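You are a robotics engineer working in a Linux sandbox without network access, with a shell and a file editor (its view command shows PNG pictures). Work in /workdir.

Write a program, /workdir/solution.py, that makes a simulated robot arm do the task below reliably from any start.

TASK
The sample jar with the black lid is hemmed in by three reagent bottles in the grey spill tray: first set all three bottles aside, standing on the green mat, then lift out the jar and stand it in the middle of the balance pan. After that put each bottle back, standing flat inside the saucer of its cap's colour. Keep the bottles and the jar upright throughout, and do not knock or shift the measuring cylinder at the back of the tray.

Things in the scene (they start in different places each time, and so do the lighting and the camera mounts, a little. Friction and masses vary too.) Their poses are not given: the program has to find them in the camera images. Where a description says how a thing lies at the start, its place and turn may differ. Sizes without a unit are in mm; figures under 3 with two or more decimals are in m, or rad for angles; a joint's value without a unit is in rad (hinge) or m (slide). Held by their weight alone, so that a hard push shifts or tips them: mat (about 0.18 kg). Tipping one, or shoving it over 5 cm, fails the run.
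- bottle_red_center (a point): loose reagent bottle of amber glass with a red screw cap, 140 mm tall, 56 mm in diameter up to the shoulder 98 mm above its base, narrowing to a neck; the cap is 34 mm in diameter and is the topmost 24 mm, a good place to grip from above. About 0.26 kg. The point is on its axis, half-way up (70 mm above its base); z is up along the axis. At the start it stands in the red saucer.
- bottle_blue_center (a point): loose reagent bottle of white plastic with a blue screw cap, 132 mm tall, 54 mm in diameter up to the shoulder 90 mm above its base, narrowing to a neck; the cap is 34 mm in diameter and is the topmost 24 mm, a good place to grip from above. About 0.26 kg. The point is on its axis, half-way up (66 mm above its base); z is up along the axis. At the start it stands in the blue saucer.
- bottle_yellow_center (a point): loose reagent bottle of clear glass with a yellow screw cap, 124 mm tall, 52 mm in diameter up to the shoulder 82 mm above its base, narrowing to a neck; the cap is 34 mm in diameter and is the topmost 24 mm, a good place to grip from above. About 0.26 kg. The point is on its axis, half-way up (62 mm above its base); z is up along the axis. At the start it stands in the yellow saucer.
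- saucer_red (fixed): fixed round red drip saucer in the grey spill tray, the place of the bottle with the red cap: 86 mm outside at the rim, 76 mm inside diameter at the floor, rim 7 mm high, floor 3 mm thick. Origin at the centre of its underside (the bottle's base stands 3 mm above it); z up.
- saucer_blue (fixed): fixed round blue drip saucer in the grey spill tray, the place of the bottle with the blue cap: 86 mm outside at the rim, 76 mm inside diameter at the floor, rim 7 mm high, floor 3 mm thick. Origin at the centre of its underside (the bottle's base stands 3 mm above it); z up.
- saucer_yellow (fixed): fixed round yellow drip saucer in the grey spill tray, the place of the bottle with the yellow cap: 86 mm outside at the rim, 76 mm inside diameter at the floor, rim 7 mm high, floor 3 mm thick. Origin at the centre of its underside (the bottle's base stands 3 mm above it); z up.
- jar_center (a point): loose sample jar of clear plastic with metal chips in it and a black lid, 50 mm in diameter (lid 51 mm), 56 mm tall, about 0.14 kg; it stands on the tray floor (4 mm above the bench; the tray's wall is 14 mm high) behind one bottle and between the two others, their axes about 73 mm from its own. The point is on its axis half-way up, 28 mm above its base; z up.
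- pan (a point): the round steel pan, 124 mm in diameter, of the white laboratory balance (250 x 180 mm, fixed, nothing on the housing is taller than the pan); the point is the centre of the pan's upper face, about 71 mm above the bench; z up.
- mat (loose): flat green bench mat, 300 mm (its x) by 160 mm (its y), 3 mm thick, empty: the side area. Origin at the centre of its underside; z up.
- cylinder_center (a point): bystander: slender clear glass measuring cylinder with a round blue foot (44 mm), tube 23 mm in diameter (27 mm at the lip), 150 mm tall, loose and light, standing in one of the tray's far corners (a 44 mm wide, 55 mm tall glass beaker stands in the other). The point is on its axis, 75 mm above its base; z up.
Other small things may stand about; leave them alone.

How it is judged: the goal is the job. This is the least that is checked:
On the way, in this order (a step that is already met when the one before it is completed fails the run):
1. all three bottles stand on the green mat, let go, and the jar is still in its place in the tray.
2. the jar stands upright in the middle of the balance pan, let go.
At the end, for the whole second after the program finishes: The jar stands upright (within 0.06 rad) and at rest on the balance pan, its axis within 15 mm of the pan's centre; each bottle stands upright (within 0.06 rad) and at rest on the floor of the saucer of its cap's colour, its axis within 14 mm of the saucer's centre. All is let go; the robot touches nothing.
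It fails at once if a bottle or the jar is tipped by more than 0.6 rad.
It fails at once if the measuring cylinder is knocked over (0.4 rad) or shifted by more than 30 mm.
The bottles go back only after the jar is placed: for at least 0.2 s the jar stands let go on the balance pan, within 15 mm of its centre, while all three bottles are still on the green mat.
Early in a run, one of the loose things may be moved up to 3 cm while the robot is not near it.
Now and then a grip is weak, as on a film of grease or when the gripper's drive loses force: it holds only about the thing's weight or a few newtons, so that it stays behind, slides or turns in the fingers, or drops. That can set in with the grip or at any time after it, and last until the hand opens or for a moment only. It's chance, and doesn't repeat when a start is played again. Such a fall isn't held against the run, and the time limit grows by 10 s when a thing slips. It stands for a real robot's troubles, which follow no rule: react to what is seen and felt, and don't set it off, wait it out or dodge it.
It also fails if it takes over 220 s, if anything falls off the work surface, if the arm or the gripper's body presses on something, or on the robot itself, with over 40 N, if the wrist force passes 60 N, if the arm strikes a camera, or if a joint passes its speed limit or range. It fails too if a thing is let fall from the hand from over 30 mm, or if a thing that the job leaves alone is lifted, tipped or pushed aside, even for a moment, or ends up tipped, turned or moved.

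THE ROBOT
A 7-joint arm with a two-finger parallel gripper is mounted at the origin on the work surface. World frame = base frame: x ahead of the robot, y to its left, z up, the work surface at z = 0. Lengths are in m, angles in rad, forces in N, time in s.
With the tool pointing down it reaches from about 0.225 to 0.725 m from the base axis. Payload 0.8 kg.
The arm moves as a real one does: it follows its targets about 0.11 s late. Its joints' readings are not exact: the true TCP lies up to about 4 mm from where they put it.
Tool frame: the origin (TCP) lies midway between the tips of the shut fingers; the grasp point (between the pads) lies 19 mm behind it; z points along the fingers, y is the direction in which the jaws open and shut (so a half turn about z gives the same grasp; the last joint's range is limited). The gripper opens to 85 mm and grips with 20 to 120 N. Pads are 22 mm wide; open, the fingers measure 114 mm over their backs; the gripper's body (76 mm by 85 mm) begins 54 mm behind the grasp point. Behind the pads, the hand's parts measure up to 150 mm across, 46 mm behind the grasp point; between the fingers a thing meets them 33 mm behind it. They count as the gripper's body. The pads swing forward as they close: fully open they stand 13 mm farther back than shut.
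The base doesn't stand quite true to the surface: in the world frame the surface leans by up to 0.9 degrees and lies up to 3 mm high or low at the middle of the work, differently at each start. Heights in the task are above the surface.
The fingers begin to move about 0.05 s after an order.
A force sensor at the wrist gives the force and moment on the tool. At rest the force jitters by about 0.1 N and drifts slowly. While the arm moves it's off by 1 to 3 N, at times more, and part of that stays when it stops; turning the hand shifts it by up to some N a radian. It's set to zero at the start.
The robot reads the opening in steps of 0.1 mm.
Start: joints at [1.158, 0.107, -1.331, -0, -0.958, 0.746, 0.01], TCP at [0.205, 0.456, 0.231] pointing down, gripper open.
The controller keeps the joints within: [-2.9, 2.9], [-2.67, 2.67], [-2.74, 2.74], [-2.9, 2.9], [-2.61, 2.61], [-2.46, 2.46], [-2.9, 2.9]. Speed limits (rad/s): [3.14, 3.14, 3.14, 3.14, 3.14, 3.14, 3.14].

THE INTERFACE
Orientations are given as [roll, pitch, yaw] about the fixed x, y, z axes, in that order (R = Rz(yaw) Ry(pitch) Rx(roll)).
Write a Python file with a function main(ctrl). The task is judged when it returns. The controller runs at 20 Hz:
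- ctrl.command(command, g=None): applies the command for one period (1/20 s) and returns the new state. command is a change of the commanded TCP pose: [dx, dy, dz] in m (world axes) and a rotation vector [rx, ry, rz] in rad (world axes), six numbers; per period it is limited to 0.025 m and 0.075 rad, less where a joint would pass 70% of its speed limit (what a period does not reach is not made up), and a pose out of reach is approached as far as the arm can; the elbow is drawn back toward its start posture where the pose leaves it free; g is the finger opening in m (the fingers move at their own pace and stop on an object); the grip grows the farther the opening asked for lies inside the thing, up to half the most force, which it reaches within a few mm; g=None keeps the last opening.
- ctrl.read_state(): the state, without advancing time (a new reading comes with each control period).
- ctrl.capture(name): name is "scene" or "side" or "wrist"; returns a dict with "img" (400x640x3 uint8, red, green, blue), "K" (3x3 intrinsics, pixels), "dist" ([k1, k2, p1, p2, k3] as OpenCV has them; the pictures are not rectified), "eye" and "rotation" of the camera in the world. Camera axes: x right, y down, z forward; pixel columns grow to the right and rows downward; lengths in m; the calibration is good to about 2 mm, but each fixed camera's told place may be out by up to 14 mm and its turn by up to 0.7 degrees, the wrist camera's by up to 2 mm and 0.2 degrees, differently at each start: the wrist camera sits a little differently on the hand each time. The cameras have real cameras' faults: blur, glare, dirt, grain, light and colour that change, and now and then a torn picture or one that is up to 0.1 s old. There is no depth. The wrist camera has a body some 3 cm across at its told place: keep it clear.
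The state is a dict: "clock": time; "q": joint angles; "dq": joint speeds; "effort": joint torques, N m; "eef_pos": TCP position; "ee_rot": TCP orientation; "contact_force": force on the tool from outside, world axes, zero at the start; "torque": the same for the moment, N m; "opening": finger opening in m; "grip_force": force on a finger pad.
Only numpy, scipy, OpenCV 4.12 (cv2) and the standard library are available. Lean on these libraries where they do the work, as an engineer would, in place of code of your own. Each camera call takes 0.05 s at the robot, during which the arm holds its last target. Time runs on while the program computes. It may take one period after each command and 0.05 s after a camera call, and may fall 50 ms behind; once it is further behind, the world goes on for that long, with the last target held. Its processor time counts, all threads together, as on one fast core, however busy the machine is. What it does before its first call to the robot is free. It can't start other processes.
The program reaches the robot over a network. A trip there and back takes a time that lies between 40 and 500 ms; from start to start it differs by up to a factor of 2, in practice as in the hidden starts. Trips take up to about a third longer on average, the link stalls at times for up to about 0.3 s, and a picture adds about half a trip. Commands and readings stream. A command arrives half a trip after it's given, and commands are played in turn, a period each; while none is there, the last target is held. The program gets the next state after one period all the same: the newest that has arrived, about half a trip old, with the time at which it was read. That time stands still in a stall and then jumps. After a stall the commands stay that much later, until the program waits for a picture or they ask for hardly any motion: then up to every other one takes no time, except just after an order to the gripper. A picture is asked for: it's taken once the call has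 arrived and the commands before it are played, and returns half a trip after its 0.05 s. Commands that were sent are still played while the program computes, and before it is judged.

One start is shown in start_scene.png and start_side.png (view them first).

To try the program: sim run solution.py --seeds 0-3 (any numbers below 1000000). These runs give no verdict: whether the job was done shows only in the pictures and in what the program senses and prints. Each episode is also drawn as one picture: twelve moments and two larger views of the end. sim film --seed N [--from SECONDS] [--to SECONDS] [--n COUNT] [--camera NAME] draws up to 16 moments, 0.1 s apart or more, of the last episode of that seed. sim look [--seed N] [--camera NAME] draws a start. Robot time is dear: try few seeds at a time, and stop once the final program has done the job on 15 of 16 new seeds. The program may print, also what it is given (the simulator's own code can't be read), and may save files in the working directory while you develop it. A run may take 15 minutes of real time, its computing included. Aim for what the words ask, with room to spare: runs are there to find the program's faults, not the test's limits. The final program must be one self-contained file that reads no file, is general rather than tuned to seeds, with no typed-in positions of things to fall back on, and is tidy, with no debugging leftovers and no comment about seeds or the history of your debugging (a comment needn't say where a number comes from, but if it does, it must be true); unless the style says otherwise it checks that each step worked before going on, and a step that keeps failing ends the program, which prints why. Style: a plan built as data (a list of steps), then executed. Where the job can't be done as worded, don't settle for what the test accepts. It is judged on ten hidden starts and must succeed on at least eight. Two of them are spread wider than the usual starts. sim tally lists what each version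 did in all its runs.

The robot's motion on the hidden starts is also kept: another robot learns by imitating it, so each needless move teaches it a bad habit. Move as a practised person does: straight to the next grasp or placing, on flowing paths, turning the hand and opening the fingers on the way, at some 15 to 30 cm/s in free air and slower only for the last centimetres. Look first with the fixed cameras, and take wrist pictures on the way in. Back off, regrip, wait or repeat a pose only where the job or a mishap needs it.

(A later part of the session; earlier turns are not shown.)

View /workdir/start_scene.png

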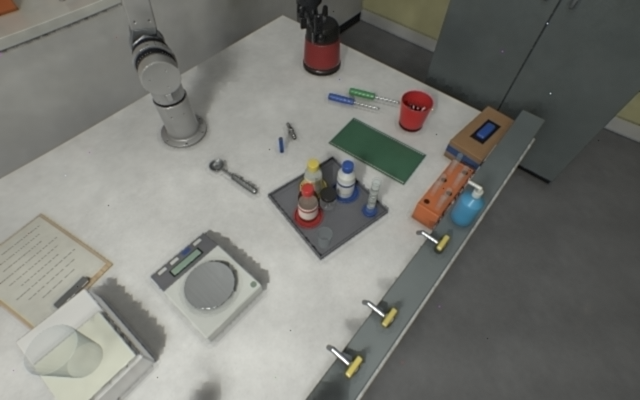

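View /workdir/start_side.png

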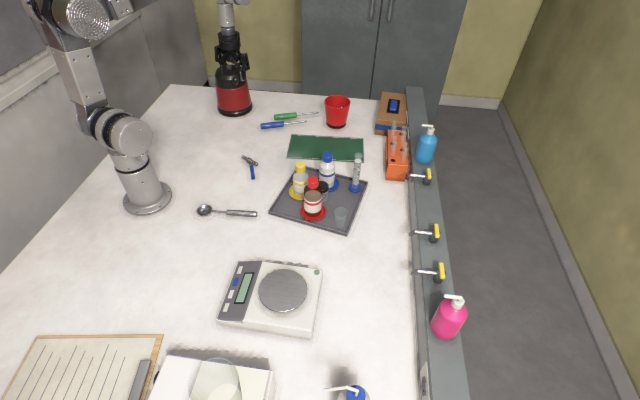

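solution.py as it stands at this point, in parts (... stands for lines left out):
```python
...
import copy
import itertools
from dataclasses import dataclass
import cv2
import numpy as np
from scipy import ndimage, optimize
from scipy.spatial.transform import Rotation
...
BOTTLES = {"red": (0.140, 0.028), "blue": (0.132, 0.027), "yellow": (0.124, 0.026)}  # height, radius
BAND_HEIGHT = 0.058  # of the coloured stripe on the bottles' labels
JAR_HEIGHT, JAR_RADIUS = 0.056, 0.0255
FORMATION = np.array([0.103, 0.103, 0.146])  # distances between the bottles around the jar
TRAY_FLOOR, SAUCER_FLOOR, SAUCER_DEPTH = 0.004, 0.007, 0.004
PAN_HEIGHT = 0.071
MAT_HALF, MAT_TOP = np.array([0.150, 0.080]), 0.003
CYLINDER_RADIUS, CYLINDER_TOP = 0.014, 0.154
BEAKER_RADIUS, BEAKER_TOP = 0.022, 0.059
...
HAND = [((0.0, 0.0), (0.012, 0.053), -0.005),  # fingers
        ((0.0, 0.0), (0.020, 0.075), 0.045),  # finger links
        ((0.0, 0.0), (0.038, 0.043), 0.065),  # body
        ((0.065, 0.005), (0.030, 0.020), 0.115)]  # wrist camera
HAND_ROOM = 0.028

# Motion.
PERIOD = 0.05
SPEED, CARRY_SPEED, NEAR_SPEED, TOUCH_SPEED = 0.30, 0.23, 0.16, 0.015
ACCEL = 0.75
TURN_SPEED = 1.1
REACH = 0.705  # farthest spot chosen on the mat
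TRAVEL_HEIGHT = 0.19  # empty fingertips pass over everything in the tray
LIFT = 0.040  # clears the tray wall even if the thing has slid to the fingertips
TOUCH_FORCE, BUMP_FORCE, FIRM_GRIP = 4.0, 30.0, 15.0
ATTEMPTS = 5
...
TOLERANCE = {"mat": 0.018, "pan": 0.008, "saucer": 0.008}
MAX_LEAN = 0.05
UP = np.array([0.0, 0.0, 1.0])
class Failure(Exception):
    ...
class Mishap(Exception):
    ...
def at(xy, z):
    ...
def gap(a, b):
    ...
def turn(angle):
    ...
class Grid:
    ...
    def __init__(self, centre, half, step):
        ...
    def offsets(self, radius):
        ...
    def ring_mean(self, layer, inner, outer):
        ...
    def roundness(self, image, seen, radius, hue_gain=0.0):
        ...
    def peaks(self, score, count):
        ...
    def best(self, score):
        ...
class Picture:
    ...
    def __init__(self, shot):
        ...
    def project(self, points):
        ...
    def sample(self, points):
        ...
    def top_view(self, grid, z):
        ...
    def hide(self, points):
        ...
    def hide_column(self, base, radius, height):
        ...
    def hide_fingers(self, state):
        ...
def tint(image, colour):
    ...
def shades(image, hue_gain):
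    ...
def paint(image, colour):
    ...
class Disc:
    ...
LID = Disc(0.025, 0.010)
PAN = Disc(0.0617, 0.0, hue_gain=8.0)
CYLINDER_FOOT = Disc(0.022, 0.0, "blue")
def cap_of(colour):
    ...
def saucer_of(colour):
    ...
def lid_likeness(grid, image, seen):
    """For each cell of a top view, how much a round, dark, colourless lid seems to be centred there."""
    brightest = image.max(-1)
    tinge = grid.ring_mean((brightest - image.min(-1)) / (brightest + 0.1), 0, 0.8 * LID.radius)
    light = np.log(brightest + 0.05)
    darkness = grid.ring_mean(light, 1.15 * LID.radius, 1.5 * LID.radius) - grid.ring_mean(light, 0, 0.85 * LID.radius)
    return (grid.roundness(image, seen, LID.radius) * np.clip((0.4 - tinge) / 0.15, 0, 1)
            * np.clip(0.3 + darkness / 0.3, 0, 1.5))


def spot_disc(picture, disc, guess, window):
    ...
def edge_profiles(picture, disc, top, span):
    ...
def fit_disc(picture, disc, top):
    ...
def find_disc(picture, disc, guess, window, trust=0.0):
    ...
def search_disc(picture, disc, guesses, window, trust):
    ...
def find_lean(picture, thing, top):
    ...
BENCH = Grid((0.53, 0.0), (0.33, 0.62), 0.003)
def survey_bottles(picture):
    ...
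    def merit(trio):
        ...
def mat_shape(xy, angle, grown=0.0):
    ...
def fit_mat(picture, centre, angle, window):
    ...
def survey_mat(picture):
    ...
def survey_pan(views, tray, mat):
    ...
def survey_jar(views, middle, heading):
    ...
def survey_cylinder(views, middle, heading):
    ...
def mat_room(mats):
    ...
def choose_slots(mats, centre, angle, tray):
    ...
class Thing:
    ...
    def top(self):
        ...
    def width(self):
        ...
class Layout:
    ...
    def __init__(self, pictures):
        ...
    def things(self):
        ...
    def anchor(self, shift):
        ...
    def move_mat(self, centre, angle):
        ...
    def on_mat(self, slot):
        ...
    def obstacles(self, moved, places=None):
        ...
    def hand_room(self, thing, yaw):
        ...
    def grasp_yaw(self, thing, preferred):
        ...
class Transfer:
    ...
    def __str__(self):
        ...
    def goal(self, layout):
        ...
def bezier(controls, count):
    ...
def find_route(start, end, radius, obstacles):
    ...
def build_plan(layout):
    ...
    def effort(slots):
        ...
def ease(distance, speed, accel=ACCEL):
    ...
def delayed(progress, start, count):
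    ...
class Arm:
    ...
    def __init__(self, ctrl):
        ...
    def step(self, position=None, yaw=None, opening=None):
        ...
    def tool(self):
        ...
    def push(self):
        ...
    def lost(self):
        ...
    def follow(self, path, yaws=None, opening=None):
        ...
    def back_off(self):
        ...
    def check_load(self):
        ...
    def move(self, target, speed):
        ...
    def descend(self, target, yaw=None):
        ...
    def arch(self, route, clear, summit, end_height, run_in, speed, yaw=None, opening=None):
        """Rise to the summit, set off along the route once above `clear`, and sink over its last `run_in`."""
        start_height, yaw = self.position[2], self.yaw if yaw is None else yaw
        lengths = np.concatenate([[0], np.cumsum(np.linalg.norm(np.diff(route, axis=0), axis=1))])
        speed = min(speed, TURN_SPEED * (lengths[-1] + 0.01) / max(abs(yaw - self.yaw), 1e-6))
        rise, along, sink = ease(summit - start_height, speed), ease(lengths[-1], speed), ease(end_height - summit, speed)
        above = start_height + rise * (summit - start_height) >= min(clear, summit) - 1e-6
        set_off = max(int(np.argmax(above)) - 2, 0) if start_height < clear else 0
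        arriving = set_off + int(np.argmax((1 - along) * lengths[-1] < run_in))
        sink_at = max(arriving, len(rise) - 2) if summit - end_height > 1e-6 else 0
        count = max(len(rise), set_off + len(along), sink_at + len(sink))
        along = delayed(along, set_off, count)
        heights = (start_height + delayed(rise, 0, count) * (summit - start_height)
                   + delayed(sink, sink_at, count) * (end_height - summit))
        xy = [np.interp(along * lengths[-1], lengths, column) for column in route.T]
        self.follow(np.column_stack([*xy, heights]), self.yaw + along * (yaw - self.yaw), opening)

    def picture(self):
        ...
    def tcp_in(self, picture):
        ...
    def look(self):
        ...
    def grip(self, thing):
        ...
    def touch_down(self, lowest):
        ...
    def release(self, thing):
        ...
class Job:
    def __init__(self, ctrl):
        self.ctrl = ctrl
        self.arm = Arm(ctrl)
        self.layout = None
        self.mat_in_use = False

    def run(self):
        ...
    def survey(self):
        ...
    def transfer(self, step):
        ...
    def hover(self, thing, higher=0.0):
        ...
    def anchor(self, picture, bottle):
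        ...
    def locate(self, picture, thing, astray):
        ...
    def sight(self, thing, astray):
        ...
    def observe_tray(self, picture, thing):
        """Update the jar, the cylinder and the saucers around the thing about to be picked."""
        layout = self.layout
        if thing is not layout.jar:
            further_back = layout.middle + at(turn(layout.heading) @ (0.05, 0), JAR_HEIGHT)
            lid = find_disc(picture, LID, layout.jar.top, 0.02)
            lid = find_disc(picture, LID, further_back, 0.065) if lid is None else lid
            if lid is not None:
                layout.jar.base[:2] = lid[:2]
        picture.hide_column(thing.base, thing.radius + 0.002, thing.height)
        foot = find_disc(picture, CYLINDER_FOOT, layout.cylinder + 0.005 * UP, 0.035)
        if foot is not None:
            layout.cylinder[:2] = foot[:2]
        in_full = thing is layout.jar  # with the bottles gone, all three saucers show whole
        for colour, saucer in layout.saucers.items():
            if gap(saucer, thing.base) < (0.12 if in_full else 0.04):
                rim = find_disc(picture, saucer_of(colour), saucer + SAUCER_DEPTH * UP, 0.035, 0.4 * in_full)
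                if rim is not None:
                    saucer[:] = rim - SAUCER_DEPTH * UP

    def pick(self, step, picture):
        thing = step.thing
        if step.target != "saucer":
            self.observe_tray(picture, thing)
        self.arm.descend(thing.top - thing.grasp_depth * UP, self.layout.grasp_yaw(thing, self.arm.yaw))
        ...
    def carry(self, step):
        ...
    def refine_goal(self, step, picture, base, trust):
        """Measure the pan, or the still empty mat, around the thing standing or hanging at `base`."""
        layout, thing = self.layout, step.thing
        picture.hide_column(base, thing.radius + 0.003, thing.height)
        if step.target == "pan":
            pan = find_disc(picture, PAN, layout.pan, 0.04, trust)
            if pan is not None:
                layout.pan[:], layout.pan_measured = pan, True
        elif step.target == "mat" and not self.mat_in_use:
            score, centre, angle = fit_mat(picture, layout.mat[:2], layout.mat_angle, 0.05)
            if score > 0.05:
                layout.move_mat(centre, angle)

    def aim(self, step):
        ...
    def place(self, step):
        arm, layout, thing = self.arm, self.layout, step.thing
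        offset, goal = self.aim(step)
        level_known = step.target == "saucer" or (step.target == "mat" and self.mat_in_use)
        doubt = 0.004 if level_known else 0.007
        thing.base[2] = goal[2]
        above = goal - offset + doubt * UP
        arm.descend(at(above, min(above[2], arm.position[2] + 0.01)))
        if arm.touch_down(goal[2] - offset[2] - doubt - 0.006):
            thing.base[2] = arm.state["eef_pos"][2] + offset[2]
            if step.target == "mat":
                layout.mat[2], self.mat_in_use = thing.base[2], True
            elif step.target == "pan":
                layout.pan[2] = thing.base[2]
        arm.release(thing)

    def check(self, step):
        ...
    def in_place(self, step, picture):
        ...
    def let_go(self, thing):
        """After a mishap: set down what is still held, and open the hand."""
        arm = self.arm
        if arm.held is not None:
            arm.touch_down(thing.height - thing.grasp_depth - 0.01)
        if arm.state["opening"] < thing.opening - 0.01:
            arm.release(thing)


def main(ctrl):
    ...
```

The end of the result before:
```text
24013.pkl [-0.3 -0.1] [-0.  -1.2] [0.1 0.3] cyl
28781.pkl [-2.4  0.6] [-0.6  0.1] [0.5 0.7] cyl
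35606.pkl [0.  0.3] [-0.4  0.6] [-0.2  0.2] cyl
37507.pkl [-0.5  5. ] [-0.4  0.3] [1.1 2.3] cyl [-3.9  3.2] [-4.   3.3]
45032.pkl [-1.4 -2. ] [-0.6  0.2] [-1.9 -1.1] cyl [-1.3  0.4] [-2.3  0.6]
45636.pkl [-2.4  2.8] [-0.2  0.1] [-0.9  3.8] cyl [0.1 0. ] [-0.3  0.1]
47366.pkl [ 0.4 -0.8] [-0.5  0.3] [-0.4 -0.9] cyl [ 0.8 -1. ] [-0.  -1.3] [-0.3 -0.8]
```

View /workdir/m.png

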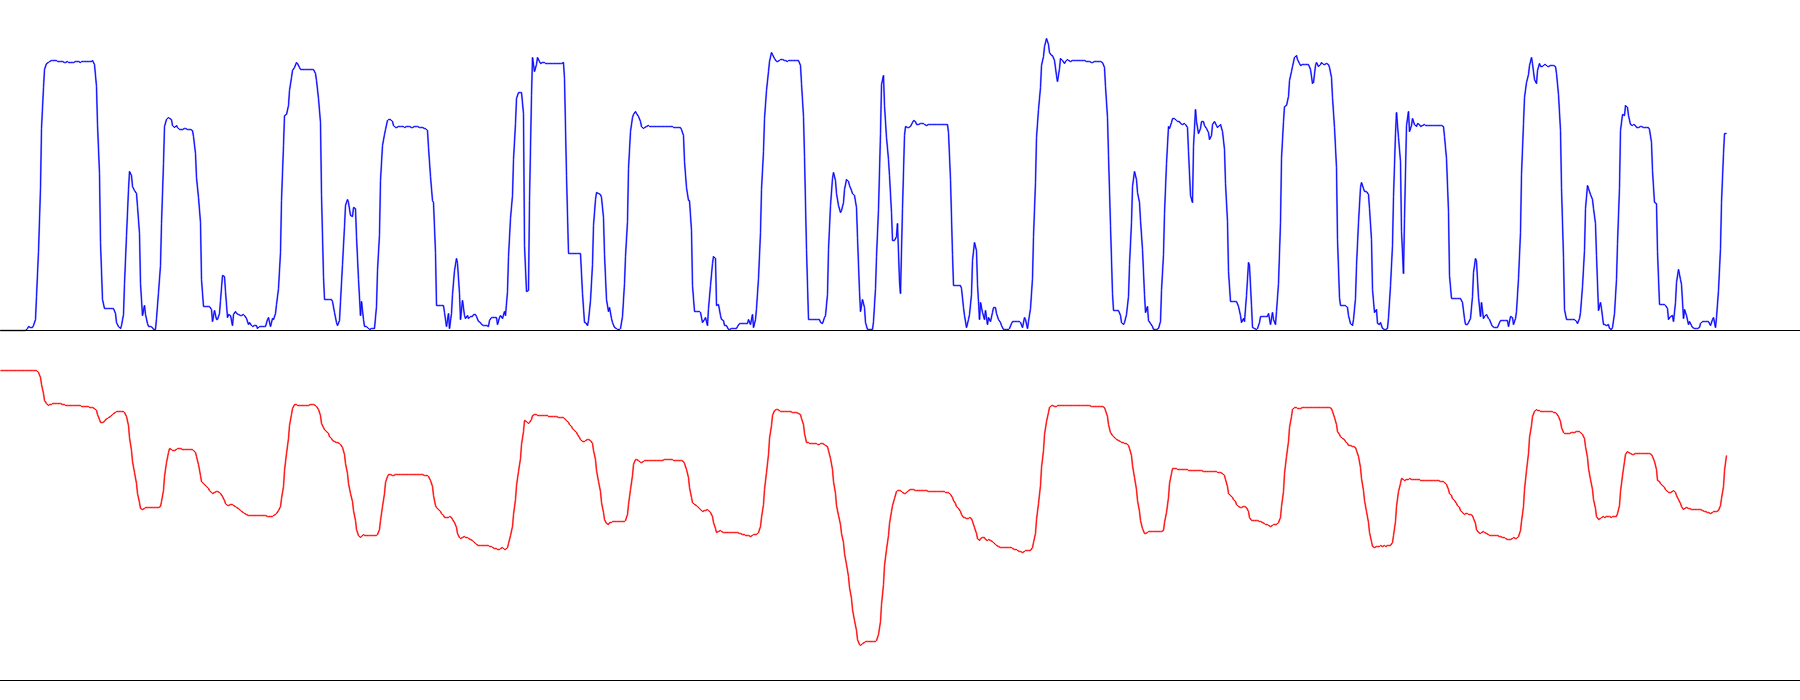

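```bash
cd /workdir; cat > dev/patch11.py <<'E'
s=open('solution.py').read()
def rep(a,b):
    global s
    assert s.count(a)==1,a
    s=s.replace(a,b)
def block(a,b,new):
    global s
    i=s.index(a); j=s.index(b,i) if b else len(s)
    s=s[:i]+new+s[j:]
rep("0.16, 0.015\n","0.16, 0.018\n")
rep("np.clip(0.3 + darkness / 0.3, 0, 1.5)","np.clip(0.3 + darkness / 0.3, 0.45, 1.5)")
rep('''        above = start_height + rise''','''        if start_height > summit and lengths[-1] > 0.05:
            rise = along  # from higher up, glide down over the whole way
        above = start_height + rise''')
rep("sink_at = max(arriving, len(rise) - 2) if","sink_at = max(arriving, len(rise) - 2 if start_height < summit else 0) if")
block("        in_full =","    def pick(",'''        for colour, saucer in layout.saucers.items():
            if gap(saucer, thing.base) < (0.16 if thing is layout.jar else 0.04):
                self.observe_saucer(picture, colour, 0.035)

    def observe_saucer(self, picture, colour, window):
        saucer = self.layout.saucers[colour]
        rim = find_disc(picture, saucer_of(colour), saucer + SAUCER_DEPTH * UP, window)
        if rim is not None:
            saucer[:2] = rim[:2]

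''')
rep('"""Measure the pan, or the still empty mat, around','"""Measure the pan, the saucer or the still empty mat around')
rep('''        elif step.target == "mat" and not self.mat_in_use:
''','''        elif step.target == "saucer":
            self.observe_saucer(picture, thing.top_disc.colour, 0.012)
        elif "mat" not in self.felt:
''')
rep("        self.mat_in_use = False\n","        self.felt = set()  # the kinds of target whose height is known from setting a thing down\n")
block("        level_known =","        thing.base[2] = goal[2]",'''        doubt = 0.0035 if step.target in self.felt else 0.007
''')
block('''            if step.target == "mat":
                layout.mat[2]''',"        arm.release(thing)\n\n    def check",'''            if abs(thing.base[2] - goal[2]) < 0.01:
                self.felt.add(step.target)
                for place in {"mat": [layout.mat], "pan": [layout.pan], "saucer": layout.saucers.values()}[step.target]:
                    place[2] = thing.base[2]
''')
open('solution.py','w').write(s)
E
python3 dev/patch11.py; awk 'length>120{print FILENAME": "FNR}' solution.py; cat solution.py
```

```text
solution.py: 730
"""Free the sample jar from its three bottles, stand it on the balance, put the bottles back.

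The fixed cameras give a rough layout, from which the plan (a list of transfers) is built.
Each transfer is refined with a wrist picture before the grasp and before the placing, is set
down by feel, and is checked with a wrist picture while the fingers open.
"""
import copy
import itertools
from dataclasses import dataclass

import cv2
import numpy as np
from scipy import ndimage, optimize
from scipy.spatial.transform import Rotation

cv2.setNumThreads(1)

# Sizes of the things (m).
BOTTLES = {"red": (0.140, 0.028), "blue": (0.132, 0.027), "yellow": (0.124, 0.026)}  # height, radius
BAND_HEIGHT = 0.058  # of the coloured stripe on the bottles' labels
JAR_HEIGHT, JAR_RADIUS = 0.056, 0.0255
FORMATION = np.array([0.103, 0.103, 0.146])  # distances between the bottles around the jar
TRAY_FLOOR, SAUCER_FLOOR, SAUCER_DEPTH = 0.004, 0.007, 0.004
PAN_HEIGHT = 0.071
MAT_HALF, MAT_TOP = np.array([0.150, 0.080]), 0.003
CYLINDER_RADIUS, CYLINDER_TOP = 0.014, 0.154
BEAKER_RADIUS, BEAKER_TOP = 0.022, 0.059

# The open hand seen from above, as boxes: centre, half size, height above the fingertips (m).
HAND = [((0.0, 0.0), (0.012, 0.053), -0.005),  # fingers
        ((0.0, 0.0), (0.020, 0.075), 0.045),  # finger links
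        ((0.0, 0.0), (0.038, 0.043), 0.065),  # body
        ((0.065, 0.005), (0.030, 0.020), 0.115)]  # wrist camera
HAND_ROOM = 0.028

# Motion.
PERIOD = 0.05
SPEED, CARRY_SPEED, NEAR_SPEED, TOUCH_SPEED = 0.30, 0.23, 0.16, 0.018
ACCEL = 0.75
TURN_SPEED = 1.1
REACH = 0.705  # farthest spot chosen on the mat
TRAVEL_HEIGHT = 0.19  # empty fingertips pass over everything in the tray
LIFT = 0.040  # clears the tray wall even if the thing has slid to the fingertips
TOUCH_FORCE, BUMP_FORCE, FIRM_GRIP = 4.0, 30.0, 15.0
ATTEMPTS = 5

# What counts as standing in place.
TOLERANCE = {"mat": 0.018, "pan": 0.008, "saucer": 0.008}
MAX_LEAN = 0.05

UP = np.array([0.0, 0.0, 1.0])


class Failure(Exception):
    """The job cannot go on."""


class Mishap(Exception):
    """One attempt at a step went wrong; the step may be tried again."""


def at(xy, z):
    return np.array([xy[0], xy[1], z], float)


def gap(a, b):
    """Horizontal distance."""
    return float(np.hypot(a[0] - b[0], a[1] - b[1]))


def turn(angle):
    c, s = np.cos(angle), np.sin(angle)
    return np.array([[c, -s], [s, c]])


# ---------------------------------------------------------------- pictures

class Grid:
    """A horizontal raster of the bench, first index along x."""

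    def __init__(self, centre, half, step):
        self.step = step
        counts = np.ceil(np.broadcast_to(half, 2) / step).astype(int)
        axes = [c + step * np.arange(-n, n + 1) for c, n in zip(centre, counts)]
        self.xy = np.stack(np.meshgrid(*axes, indexing="ij"), -1)

    def offsets(self, radius):
        return Grid((0, 0), radius, self.step).xy

    def ring_mean(self, layer, inner, outer):
        distance = np.linalg.norm(self.offsets(outer), axis=-1)
        kernel = ((distance >= inner) & (distance <= outer)).astype(np.float32)
        return cv2.filter2D(layer, -1, kernel / kernel.sum())

    def roundness(self, image, seen, radius, hue_gain=0.0):
        """How well the edges in a top view line up with a circle around each cell (-1 to 1)."""
        channels = cv2.GaussianBlur(shades(image, hue_gain), (0, 0), 0.9)
        gx, gy = cv2.Sobel(channels, -1, 0, 1) / 8, cv2.Sobel(channels, -1, 1, 0) / 8
        xx, yy, xy = (gx * gx).sum(-1), (gy * gy).sum(-1), (gx * gy).sum(-1)
        weight = seen / (np.sqrt(xx + yy) + 0.015 + 0.005 * hue_gain) ** 2
        x, y = np.moveaxis(self.offsets(radius + 3 * self.step), -1, 0)
        distance = np.hypot(x, y) + 1e-9
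        band = np.exp(-0.5 * ((distance - radius) / (0.8 * self.step)) ** 2)
        band /= band.sum() * distance ** 2
        return (cv2.filter2D((xx - yy) * weight, -1, band * (x * x - y * y))
                + cv2.filter2D(2 * xy * weight, -1, band * 2 * x * y))

    def peaks(self, score, count):
        """The highest local maxima as (score, xy)."""
        tops = ndimage.maximum_filter(score, int(0.04 / self.step))
        cells = np.argwhere((score == tops) & (score > 1e-3))
        cells = cells[np.argsort(-score[tuple(cells.T)])[:count]]
        return [(float(score[i, j]), self.xy[i, j]) for i, j in cells]

    def best(self, score):
        cell = np.unravel_index(np.argmax(score), score.shape)
        return float(score[cell]), self.xy[cell]


class Picture:
    """A white-balanced camera picture with its geometry and a mask of what is not hidden."""

    def __init__(self, shot):
        self.K, self.dist = np.array(shot["K"], float), np.array(shot["dist"], float)
        self.eye = np.array(shot["eye"], float)
        self.R = Rotation.from_euler("xyz", shot["rotation"]).as_matrix()
        image = cv2.GaussianBlur(shot["img"].astype(np.float32), (0, 0), 0.7)
        veil = np.percentile(image[::6, ::6].min(-1), 0.5) - 15  # glare lifts even the darkest parts
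        image = np.maximum(image - max(veil, 0), 0).astype(np.float32)
        pixels = image[::6, ::6].reshape(-1, 3)
        value = pixels.max(1)
        grey = pixels[(value >= np.median(value)) & (pixels.min(1) >= 0.7 * value)]
        white = np.median(grey, axis=0) if len(grey) > 200 else np.full(3, np.percentile(value, 75))
        self.image = image / np.maximum(white, 1).astype(np.float32)
        self.clear = np.ones(image.shape[:2], np.uint8)

    def project(self, points):
        """Pixels of world points (cv2.projectPoints is too slow for whole rasters)."""
        local = (points - self.eye) @ self.R
        x, y = np.moveaxis(local[..., :2] / np.maximum(local[..., 2:], 0.01), -1, 0)
        k1, k2, p1, p2, k3 = self.dist
        r2 = np.minimum(x * x + y * y, 1.5)
        radial = 1 + r2 * (k1 + r2 * (k2 + r2 * k3))
        u = x * radial + 2 * p1 * x * y + p2 * (r2 + 2 * x * x)
        v = y * radial + 2 * p2 * x * y + p1 * (r2 + 2 * y * y)
        return np.stack([u, v], -1) * np.diag(self.K)[:2] + self.K[:2, 2]

    def sample(self, points):
        """Colours at a 2-D array of world points, and which of them are in view."""
        pixels = self.project(points).astype(np.float32)
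        colours = cv2.remap(self.image, pixels, None, cv2.INTER_LINEAR, borderMode=cv2.BORDER_REPLICATE)
        return colours, cv2.remap(self.clear, pixels, None, cv2.INTER_NEAREST).astype(np.float32)

    def top_view(self, grid, z):
        return self.sample(np.dstack([grid.xy, np.full(grid.xy.shape[:2], z)]))

    def hide(self, points):
        """Mask whatever lies behind the convex hull of the points."""
        cv2.fillConvexPoly(self.clear, cv2.convexHull(self.project(points).astype(np.int32)), 0)

    def hide_column(self, base, radius, height):
        angles = np.linspace(0, 2 * np.pi, 16, endpoint=False)
        ring = base + radius * np.stack([np.cos(angles), np.sin(angles), 0 * angles], -1)
        self.hide(np.vstack([ring, ring + height * UP]))

    def hide_fingers(self, state):
        tool = Rotation.from_euler("xyz", state["ee_rot"])
        pad = state["opening"] / 2
        tip = [(0.014, pad - 0.001, 0.002), (0.014, pad + 0.011, 0.002)]
        joint = [(0.016, pad - 0.001, -0.045), (0.016, pad + 0.022, -0.040)]
        knuckle = [(0.022, 0.075, -0.060), (0.022, pad, -0.075)]
        for part, side in itertools.product((tip + joint, joint + knuckle), (-1, 1)):
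            corners = [(face * x, side * y, z) for x, y, z in part for face in (-1, 1)]
            self.hide(tool.apply(corners) + state["eef_pos"])


def tint(image, colour):
    """How strongly and purely each pixel shows the colour; 0 for grey."""
    r, g, b = np.moveaxis(image, -1, 0)
    if colour == "red":
        lead = r - np.maximum(g, b) - np.abs(g - b)
    elif colour == "yellow":
        lead = np.minimum(r, g) - b - 0.5 * np.abs(r - g)
    elif colour == "green":
        lead = np.minimum(g - r, 2 * (g - b))
    else:
        lead = b - np.maximum(r, g)
    return lead / (np.maximum(np.maximum(r, g), b) + 0.05)


def shades(image, hue_gain):
    """Log brightness and amplified hue; a shadow changes the first but hardly the second."""
    log = np.log(image + 0.05)
    brightness = log.mean(-1, keepdims=True)
    return np.concatenate([brightness, hue_gain * (log - brightness)], -1)


def paint(image, colour):
    """The tint as a soft mask."""
    return np.clip((tint(image, colour) - 0.07) / 0.2, 0, 1)


# ---------------------------------------------------------------- round things in wrist pictures

@dataclass(frozen=True)
class Disc:
    """A short upright cylinder; without a colour it is told by its edges alone."""
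    radius: float
    depth: float
    colour: str | None = None
    hue_gain: float = 0.0


LID = Disc(0.025, 0.010)
PAN = Disc(0.0617, 0.0, hue_gain=8.0)
CYLINDER_FOOT = Disc(0.022, 0.0, "blue")


def cap_of(colour):
    return Disc(0.0162, 0.024, colour)  # the flutes make the outline smaller than the cap's 34 mm


def saucer_of(colour):
    return Disc(0.043, 0.0, colour)


def lid_likeness(grid, image, seen):
    """For each cell of a top view, how much a round, dark, colourless lid seems to be centred there."""
    brightest = image.max(-1)
    tinge = grid.ring_mean((brightest - image.min(-1)) / (brightest + 0.1), 0, 0.8 * LID.radius)
    light = np.log(brightest + 0.05)
    darkness = grid.ring_mean(light, 1.15 * LID.radius, 1.5 * LID.radius) - grid.ring_mean(light, 0, 0.85 * LID.radius)
    return (grid.roundness(image, seen, LID.radius) * np.clip((0.4 - tinge) / 0.15, 0, 1)
            * np.clip(0.3 + darkness / 0.3, 0.45, 1.5))


def spot_disc(picture, disc, guess, window):
    """Score and rough place of the best match within the window around the guess."""
    grid = Grid(guess[:2], window + disc.radius + 0.018, 0.002 if disc.colour else 0.0012)
    if disc.colour:
        image, seen = picture.top_view(grid, guess[2] - disc.depth / 2)
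        layer = paint(image, disc.colour) * seen
        inner = 0.75 * disc.radius if disc.depth == 0 else 0
        score = (grid.ring_mean(layer, inner, 0.95 * disc.radius)
                 - grid.ring_mean(layer, 1.1 * disc.radius + disc.depth / 4, 1.4 * disc.radius + disc.depth / 4))
    elif disc == LID:
        score = lid_likeness(grid, *picture.top_view(grid, guess[2]))
    else:
        score = grid.roundness(*picture.top_view(grid, guess[2]), disc.radius, disc.hue_gain)
    return grid.best(score - (np.linalg.norm(grid.xy - guess[:2], axis=-1) > window))


def edge_profiles(picture, disc, top, span):
    """Edge strength along rays across the disc's outline: rays, radii, strengths, visibility."""
    angles = np.linspace(0, 2 * np.pi, 72, endpoint=False)
    rays = np.stack([np.cos(angles), np.sin(angles), 0 * angles], -1)
    lower_rim = rays @ (picture.eye - top) > disc.radius  # the side wall shows towards the camera
    centres = top - disc.depth * lower_rim[:, None] * UP
    step = 0.6 * np.linalg.norm(picture.eye - top) / picture.K[0, 0]
    count = int(span / step)
    radii = disc.radius + step * np.arange(-count, count + 1)
    colours, seen = picture.sample(centres[:, None] + radii[:, None] * rays[:, None])
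    channels = shades(colours, disc.hue_gain) if disc.hue_gain else np.log(colours + 0.3)
    strength = np.linalg.norm(ndimage.gaussian_filter1d(channels, 1.5, axis=1, order=1), axis=-1)
    if disc.colour:
        fading = -ndimage.gaussian_filter1d(np.minimum(tint(colours, disc.colour), 0.35), 2.5, axis=1, order=1)
        strength *= np.clip(fading / 0.008, 0, 1)
    seen = ndimage.minimum_filter1d(seen, 5, axis=1)
    return rays[:, :2], radii, strength * seen, seen > 0


def fit_disc(picture, disc, top):
    """Centre of the disc's top face on the given level, where its apparent size puts it, and the votes for it."""
    rays, radii, strength, seen = edge_profiles(picture, disc, top, 0.012)
    step, rows = radii[1] - radii[0], np.arange(len(rays))

    # Every nearby circle collects votes from the edges on it; weak edges count nearly as much as strong ones.
    ridges = strength * (strength >= ndimage.maximum_filter1d(strength, 5, axis=1))
    votes = ndimage.gaussian_filter1d(ridges / (ridges + 0.015), 0.0004 / step, axis=1)
    shifts = Grid((0, 0), 0.005, 0.0005).xy.reshape(-1, 2)
    growth = np.linspace(-0.0025, 0.0025, 11)
    outward = shifts @ rays.T
    sideways = (shifts ** 2).sum(1)[:, None] - outward ** 2
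    crossing = disc.radius + growth[:, None, None] + outward - sideways / (2 * disc.radius)
    columns = np.rint((crossing - radii[0]) / step).astype(int)
    tally = votes[rows, columns].sum(-1) * np.exp(-0.5 * (growth[:, None] / 0.004) ** 2)
    size, shift = np.unravel_index(np.argmax(tally), tally.shape)

    # The edge points close to the winner are then fitted.
    close = ridges * (np.abs(radii - crossing[size, shift, :, None]) < 0.0009)
    found = close.max(1) > 0.005
    if found.sum() < max(22, 0.55 * seen[rows, columns[size, shift]].sum()):
        return None
    points = (radii[close.argmax(1), None] * rays)[found]
    x, y, radius = optimize.least_squares(lambda p: np.linalg.norm(points - p[:2], axis=1) - p[2],
                                          [*shifts[shift], disc.radius + growth[size]],
                                          loss="soft_l1", f_scale=0.0003, max_nfev=15).x
    on_level = top + (x, y, 0)
    return on_level, picture.eye + (on_level - picture.eye) * disc.radius / radius, tally[size, shift]


def find_disc(picture, disc, guess, window, trust=0.0):
    """Centre of the disc's top face, or None. `trust` weighs its apparent size against the guessed height."""
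    score, xy = spot_disc(picture, disc, guess, window)
    if score < (0.06 if disc == PAN else 0.15):
        return None
    starts = [at(xy, guess[2]), guess] if 0.002 < gap(xy, guess) < 0.015 else [at(xy, guess[2])]
    fits = [fit_disc(picture, disc, start) for start in starts]
    fit = max((fit for fit in fits if fit is not None), key=lambda fit: fit[2], default=None)
    if fit is not None and trust > 0.5 and abs(fit[1][2] - guess[2]) > 0.008:
        fit = fit_disc(picture, disc, fit[1])
    if fit is None or abs(fit[1][2] - fit[0][2]) > 0.018:
        return None
    on_level, by_size, _ = fit
    return on_level + trust * (by_size - on_level)


def search_disc(picture, disc, guesses, window, trust):
    """The first find among several guesses, or None."""
    finds = (find_disc(picture, disc, guess, window, trust) for guess in guesses)
    return next((top for top in finds if top is not None), None)


def find_lean(picture, thing, top):
    """Where a bottle's base lies sideways of its cap, told by the stripe on its label; zero if that does not show."""
    if thing.top_disc.colour is None:
        return np.zeros(2)
    drop = thing.height - BAND_HEIGHT
    facing = np.arctan2(*(picture.eye - top)[1::-1]) + np.linspace(-1.0, 1.0, 21)
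< truncated lines 331-723 >
...+ np.outer(down, offset * UP),
                    self.yaw + across * twist)

    def arch(self, route, clear, summit, end_height, run_in, speed, yaw=None, opening=None):
        """Rise to the summit, set off along the route once above `clear`, and sink over its last `run_in`."""
        start_height, yaw = self.position[2], self.yaw if yaw is None else yaw
        lengths = np.concatenate([[0], np.cumsum(np.linalg.norm(np.diff(route, axis=0), axis=1))])
        speed = min(speed, TURN_SPEED * (lengths[-1] + 0.01) / max(abs(yaw - self.yaw), 1e-6))
        rise, along, sink = ease(summit - start_height, speed), ease(lengths[-1], speed), ease(end_height - summit, speed)
        if start_height > summit and lengths[-1] > 0.05:
            rise = along  # from higher up, glide down over the whole way
        above = start_height + rise * (summit - start_height) >= min(clear, summit) - 1e-6
        set_off = max(int(np.argmax(above)) - 2, 0) if start_height < clear else 0
        arriving = set_off + int(np.argmax((1 - along) * lengths[-1] < run_in))
        sink_at = max(arriving, len(rise) - 2 if start_height < summit else 0) if summit - end_height > 1e-6 else 0
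        count = max(len(rise), set_off + len(along), sink_at + len(sink))
        along = delayed(along, set_off, count)
        heights = (start_height + delayed(rise, 0, count) * (summit - start_height)
                   + delayed(sink, sink_at, count) * (end_height - summit))
        xy = [np.interp(along * lengths[-1], lengths, column) for column in route.T]
        self.follow(np.column_stack([*xy, heights]), self.yaw + along * (yaw - self.yaw), opening)

    def picture(self):
        picture = Picture(self.ctrl.capture("wrist"))
        self.state = self.ctrl.read_state()
        picture.hide_fingers(self.state)
        self.mounts.append(self.tool.inv().apply(picture.eye - self.state["eef_pos"]))
        return picture

    def tcp_in(self, picture):
        """Where the TCP was at the instant of the latest picture."""
        return picture.eye - self.tool.apply(np.median(self.mounts, axis=0))

    def look(self):
        """A wrist picture at the end of a free move; the stop also re-zeroes position and force."""
        for _ in range(3):
            self.step()
        picture = self.picture()
        error = self.state["eef_pos"] - self.position
        if np.abs(self.state["dq"]).max() < 0.08:
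            self.position = self.position + error * (1.0 if np.linalg.norm(error) > 0.004 else 0.5)
        self.rest_force = np.array(self.state["contact_force"], float)
        self.check_load()
        return picture

    def grip(self, thing):
        """Close until the fingers press firmly at the thing's width."""
        for _ in range(24):
            self.step(opening=thing.width - 0.012)
            excess = self.state["opening"] - thing.width
            if abs(excess) < 0.004 and self.state["grip_force"] > FIRM_GRIP:
                self.held = thing
                return
            if excess < -0.008:
                break
        raise Mishap(f"no firm grip on the {thing.name} (opening {self.state['opening'] * 1000:.0f} mm, "
                     f"force {self.state['grip_force']:.0f} N)")

    def touch_down(self, lowest):
        """Creep down until the load is borne; False if nothing is felt down to the lowest height."""
        idle = 0
        while idle < 10:
            if self.push[2] > TOUCH_FORCE:
                return True
            floor = max(lowest, self.state["eef_pos"][2] - 0.007)
            height = min(max(self.position[2] - TOUCH_SPEED * PERIOD, floor), self.position[2])
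            idle = idle + 1 if self.position[2] - height < 1e-4 else 0
            self.follow([at(self.position, height)])
        return False

    def release(self, thing):
        """Take the pressure off and open the fingers."""
        self.held = None
        relief = np.clip(self.state["eef_pos"][2] - self.position[2], 0, 0.008)
        for share in (0.5, 0.5, 0.0, 0.0):
            self.step(self.position + share * relief * UP, opening=thing.opening)


# ---------------------------------------------------------------- carrying out the plan

class Job:
    def __init__(self, ctrl):
        self.ctrl = ctrl
        self.arm = Arm(ctrl)
        self.layout = None
        self.felt = set()  # the kinds of target whose height is known from setting a thing down

    def run(self):
        self.survey()
        for step in build_plan(self.layout):
            self.transfer(step)
            print(f"{self.arm.state['clock']:5.1f} s  {step}: done")
        self.arm.move(at(self.arm.position, TRAVEL_HEIGHT), SPEED)

    def survey(self):
        for _ in range(ATTEMPTS):
            try:
                self.layout = Layout([Picture(self.ctrl.capture(name)) for name in ("scene", "side")])
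                return
            except Mishap as mishap:
                print(f"survey: {mishap}")
        raise Failure("the layout could not be made out")

    def transfer(self, step):
        """Carry out one step; after a mishap, find the thing again and go on from where it is."""
        trouble = None
        for attempt in range(ATTEMPTS):
            try:
                picture = self.sight(step.thing, astray=attempt > 0)
                if attempt > 0 and self.in_place(step, picture):
                    return
                self.pick(step, picture)
                self.carry(step)
                self.place(step)
                self.check(step)
                return
            except Mishap as mishap:
                trouble = mishap
                print(f"{step}: {mishap}")
                self.let_go(step.thing)
        raise Failure(f"{step} failed {ATTEMPTS} times, last because {trouble}")

    def hover(self, thing, higher=0.0):
        """Bring the open hand over the thing, in one arch."""
        arm = self.arm
        height = max(thing.top[2] + 0.035, CYLINDER_TOP + 0.014) + higher
        summit = height if gap(arm.position, thing.base) < 0.04 else max(height, TRAVEL_HEIGHT)
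        below = [other.top[2] for other in self.layout.things if gap(other.base, arm.position) < 0.06]
        arm.arch(np.array([arm.position[:2], thing.base[:2]]), max(below, default=0.0) + 0.012, summit, height,
                 0.05, SPEED, self.layout.grasp_yaw(thing, self.layout.heading), thing.opening)

    def anchor(self, picture, bottle):
        """The first wrist picture ties the layout to the hand: by the saucer, which cannot have moved, or the cap."""
        top = find_disc(picture, bottle.top_disc, bottle.top, 0.06, 0.4)
        if top is not None:
            shift = top - bottle.top
            around = copy.deepcopy(picture)
            around.hide_column(bottle.base + shift, bottle.radius + 0.002, bottle.height - 0.04)
            guess = bottle.base + SAUCER_DEPTH * UP
            rim = find_disc(around, saucer_of(bottle.top_disc.colour), guess + shift[2] * UP, 0.05, 0.45)
            self.layout.anchor(shift if rim is None else rim - guess)

    def locate(self, picture, thing, astray):
        """The centre of the thing's top, or None. One that has gone astray may stand anywhere near."""
        layout = self.layout
        if not astray:
            return find_disc(picture, thing.top_disc, thing.top, 0.06, 0.1)
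        floor = layout.level + TRAY_FLOOR
        if thing is layout.jar:
            picture.hide_column(layout.beaker, BEAKER_RADIUS + 0.008, BEAKER_TOP)
            picture.hide_column(layout.cylinder, CYLINDER_RADIUS + 0.015, 0.0)
            levels, trust = np.linspace(floor, layout.pan[2], 4), 0.6
            levels = levels[::-1] if gap(thing.base, layout.pan) < PAN.radius else levels
        else:
            levels, trust = [floor], 0.25
        guesses = [at(thing.base, level + thing.height) for level in levels]
        top = search_disc(picture, thing.top_disc, guesses, 0.05, trust)
        return search_disc(picture, thing.top_disc, guesses, 0.14, trust) if top is None else top

    def sight(self, thing, astray):
        """Hover over the thing and measure it; look from higher up if it does not show."""
        for higher in (0.0, 0.06):
            self.hover(thing, higher)
            picture = self.arm.look()
            if not self.layout.anchored:
                self.anchor(picture, thing)
            top = self.locate(picture, thing, astray or higher > 0)
            if top is not None:
                thing.base[:] = top - thing.height * UP
                return picture
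        raise Mishap(f"the {thing.name} is not to be seen standing where it was expected")

    def observe_tray(self, picture, thing):
        """Update the jar, the cylinder and the saucers around the thing about to be picked."""
        layout = self.layout
        if thing is not layout.jar:
            further_back = layout.middle + at(turn(layout.heading) @ (0.05, 0), JAR_HEIGHT)
            lid = find_disc(picture, LID, layout.jar.top, 0.02)
            lid = find_disc(picture, LID, further_back, 0.065) if lid is None else lid
            if lid is not None:
                layout.jar.base[:2] = lid[:2]
        picture.hide_column(thing.base, thing.radius + 0.002, thing.height)
        foot = find_disc(picture, CYLINDER_FOOT, layout.cylinder + 0.005 * UP, 0.035)
        if foot is not None:
            layout.cylinder[:2] = foot[:2]
        for colour, saucer in layout.saucers.items():
            if gap(saucer, thing.base) < (0.16 if thing is layout.jar else 0.04):
                self.observe_saucer(picture, colour, 0.035)

    def observe_saucer(self, picture, colour, window):
        saucer = self.layout.saucers[colour]
        rim = find_disc(picture, saucer_of(colour), saucer + SAUCER_DEPTH * UP, window)
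        if rim is not None:
            saucer[:2] = rim[:2]

    def pick(self, step, picture):
        thing = step.thing
        if step.target != "saucer":
            self.observe_tray(picture, thing)
        self.arm.descend(thing.top - thing.grasp_depth * UP, self.layout.grasp_yaw(thing, self.arm.yaw))
        self.arm.grip(thing)

    def carry(self, step):
        """Lift the thing just clear and take it round the others to just above its goal."""
        arm, thing, goal = self.arm, step.thing, step.goal(self.layout)
        hang = thing.height - thing.grasp_depth
        floor = max(thing.base[2], goal[2])
        obstacles = self.layout.obstacles(thing)
        _, route, grazed = find_route(arm.position, goal, thing.radius, obstacles[obstacles[:, 3] > floor])
        summit = max([floor, *grazed]) + LIFT
        clear = max(max([thing.base[2], *grazed]) + thing.grasp_depth + 0.005, floor - 0.015)
        if thing is self.layout.jar and gap(thing.base, self.layout.cylinder) < 0.115:
            clear = summit  # the finger links must be above the cylinder before the hand sets off
        # It ends so low that, should it drop now, its top stays between the fingers and not under them.
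        end = goal[2] + thing.grasp_depth - 0.009
        arm.arch(route, clear + hang, summit + hang, end + hang, 0.005 if len(grazed) else 0.02, CARRY_SPEED)

    def refine_goal(self, step, picture, base, trust):
        """Measure the pan, the saucer or the still empty mat around the thing standing or hanging at `base`."""
        layout, thing = self.layout, step.thing
        picture.hide_column(base, thing.radius + 0.003, thing.height)
        if step.target == "pan":
            pan = find_disc(picture, PAN, layout.pan, 0.04, trust)
            if pan is not None:
                layout.pan[:], layout.pan_measured = pan, True
        elif step.target == "saucer":
            self.observe_saucer(picture, thing.top_disc.colour, 0.012)
        elif "mat" not in self.felt:
            score, centre, angle = fit_mat(picture, layout.mat[:2], layout.mat_angle, 0.05)
            if score > 0.05:
                layout.move_mat(centre, angle)

    def aim(self, step):
        """From a picture above the goal: the held thing's base relative to the TCP, and the goal itself."""
        thing = step.thing
        picture = self.arm.look()
        tcp = self.arm.tcp_in(picture)
        guesses = [tcp + (thing.grasp_depth - slid) * UP for slid in (0.0, 0.015)]
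        top = search_disc(picture, thing.top_disc, guesses, 0.018, 0.6)
        if top is None:
            base = guesses[0] - thing.height * UP
        else:
            swing = turn(self.arm.yaw)[:, 0]  # the pads let it turn only about the line between them
            base = top + at(swing * (find_lean(picture, thing, top) @ swing), -thing.height)
        self.refine_goal(step, picture, base, 0.3)
        return base - tcp, step.goal(self.layout)

    def place(self, step):
        arm, layout, thing = self.arm, self.layout, step.thing
        offset, goal = self.aim(step)
        doubt = 0.0035 if step.target in self.felt else 0.007
        thing.base[2] = goal[2]
        above = goal - offset + doubt * UP
        arm.descend(at(above, min(above[2], arm.position[2] + 0.01)))
        if arm.touch_down(goal[2] - offset[2] - doubt - 0.006):
            thing.base[2] = arm.state["eef_pos"][2] + offset[2]
            if abs(thing.base[2] - goal[2]) < 0.01:
                self.felt.add(step.target)
                for place in {"mat": [layout.mat], "pan": [layout.pan], "saucer": layout.saucers.values()}[step.target]:
                    place[2] = thing.base[2]
        arm.release(thing)

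    def check(self, step):
        """See, while the fingers finish opening, that the thing stands where it should."""
        thing = step.thing
        picture = self.arm.picture()
        top = find_disc(picture, thing.top_disc, thing.top, 0.025)
        if top is None:
            raise Mishap(f"the {thing.name} did not show between the open fingers")
        thing.base[:2] = top[:2]
        if not self.in_place(step, picture):
            raise Mishap(f"the {thing.name} was not seen standing upright in its place")

    def in_place(self, step, picture):
        layout, thing = self.layout, step.thing
        lean = find_lean(picture, thing, thing.top)
        if step.target == "pan":
            self.refine_goal(step, picture, thing.base, 0.0)
            if not layout.pan_measured:
                return False
        goal = step.goal(layout)
        return (gap(thing.base[:2] + lean / 2, goal) < TOLERANCE[step.target]
                and abs(thing.base[2] - goal[2]) < 0.015 and np.hypot(*lean) < MAX_LEAN * thing.height)

    def let_go(self, thing):
        """After a mishap: set down what is still held, and open the hand."""
        arm = self.arm
        if arm.held is not None:
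            arm.touch_down(thing.height - thing.grasp_depth - 0.01)
        if arm.state["opening"] < thing.opening - 0.01:
            arm.release(thing)


def main(ctrl):
    try:
        Job(ctrl).run()
        print("Job done.")
    except (Failure, Mishap) as failure:
        print(f"Stopped: {failure}.")
```

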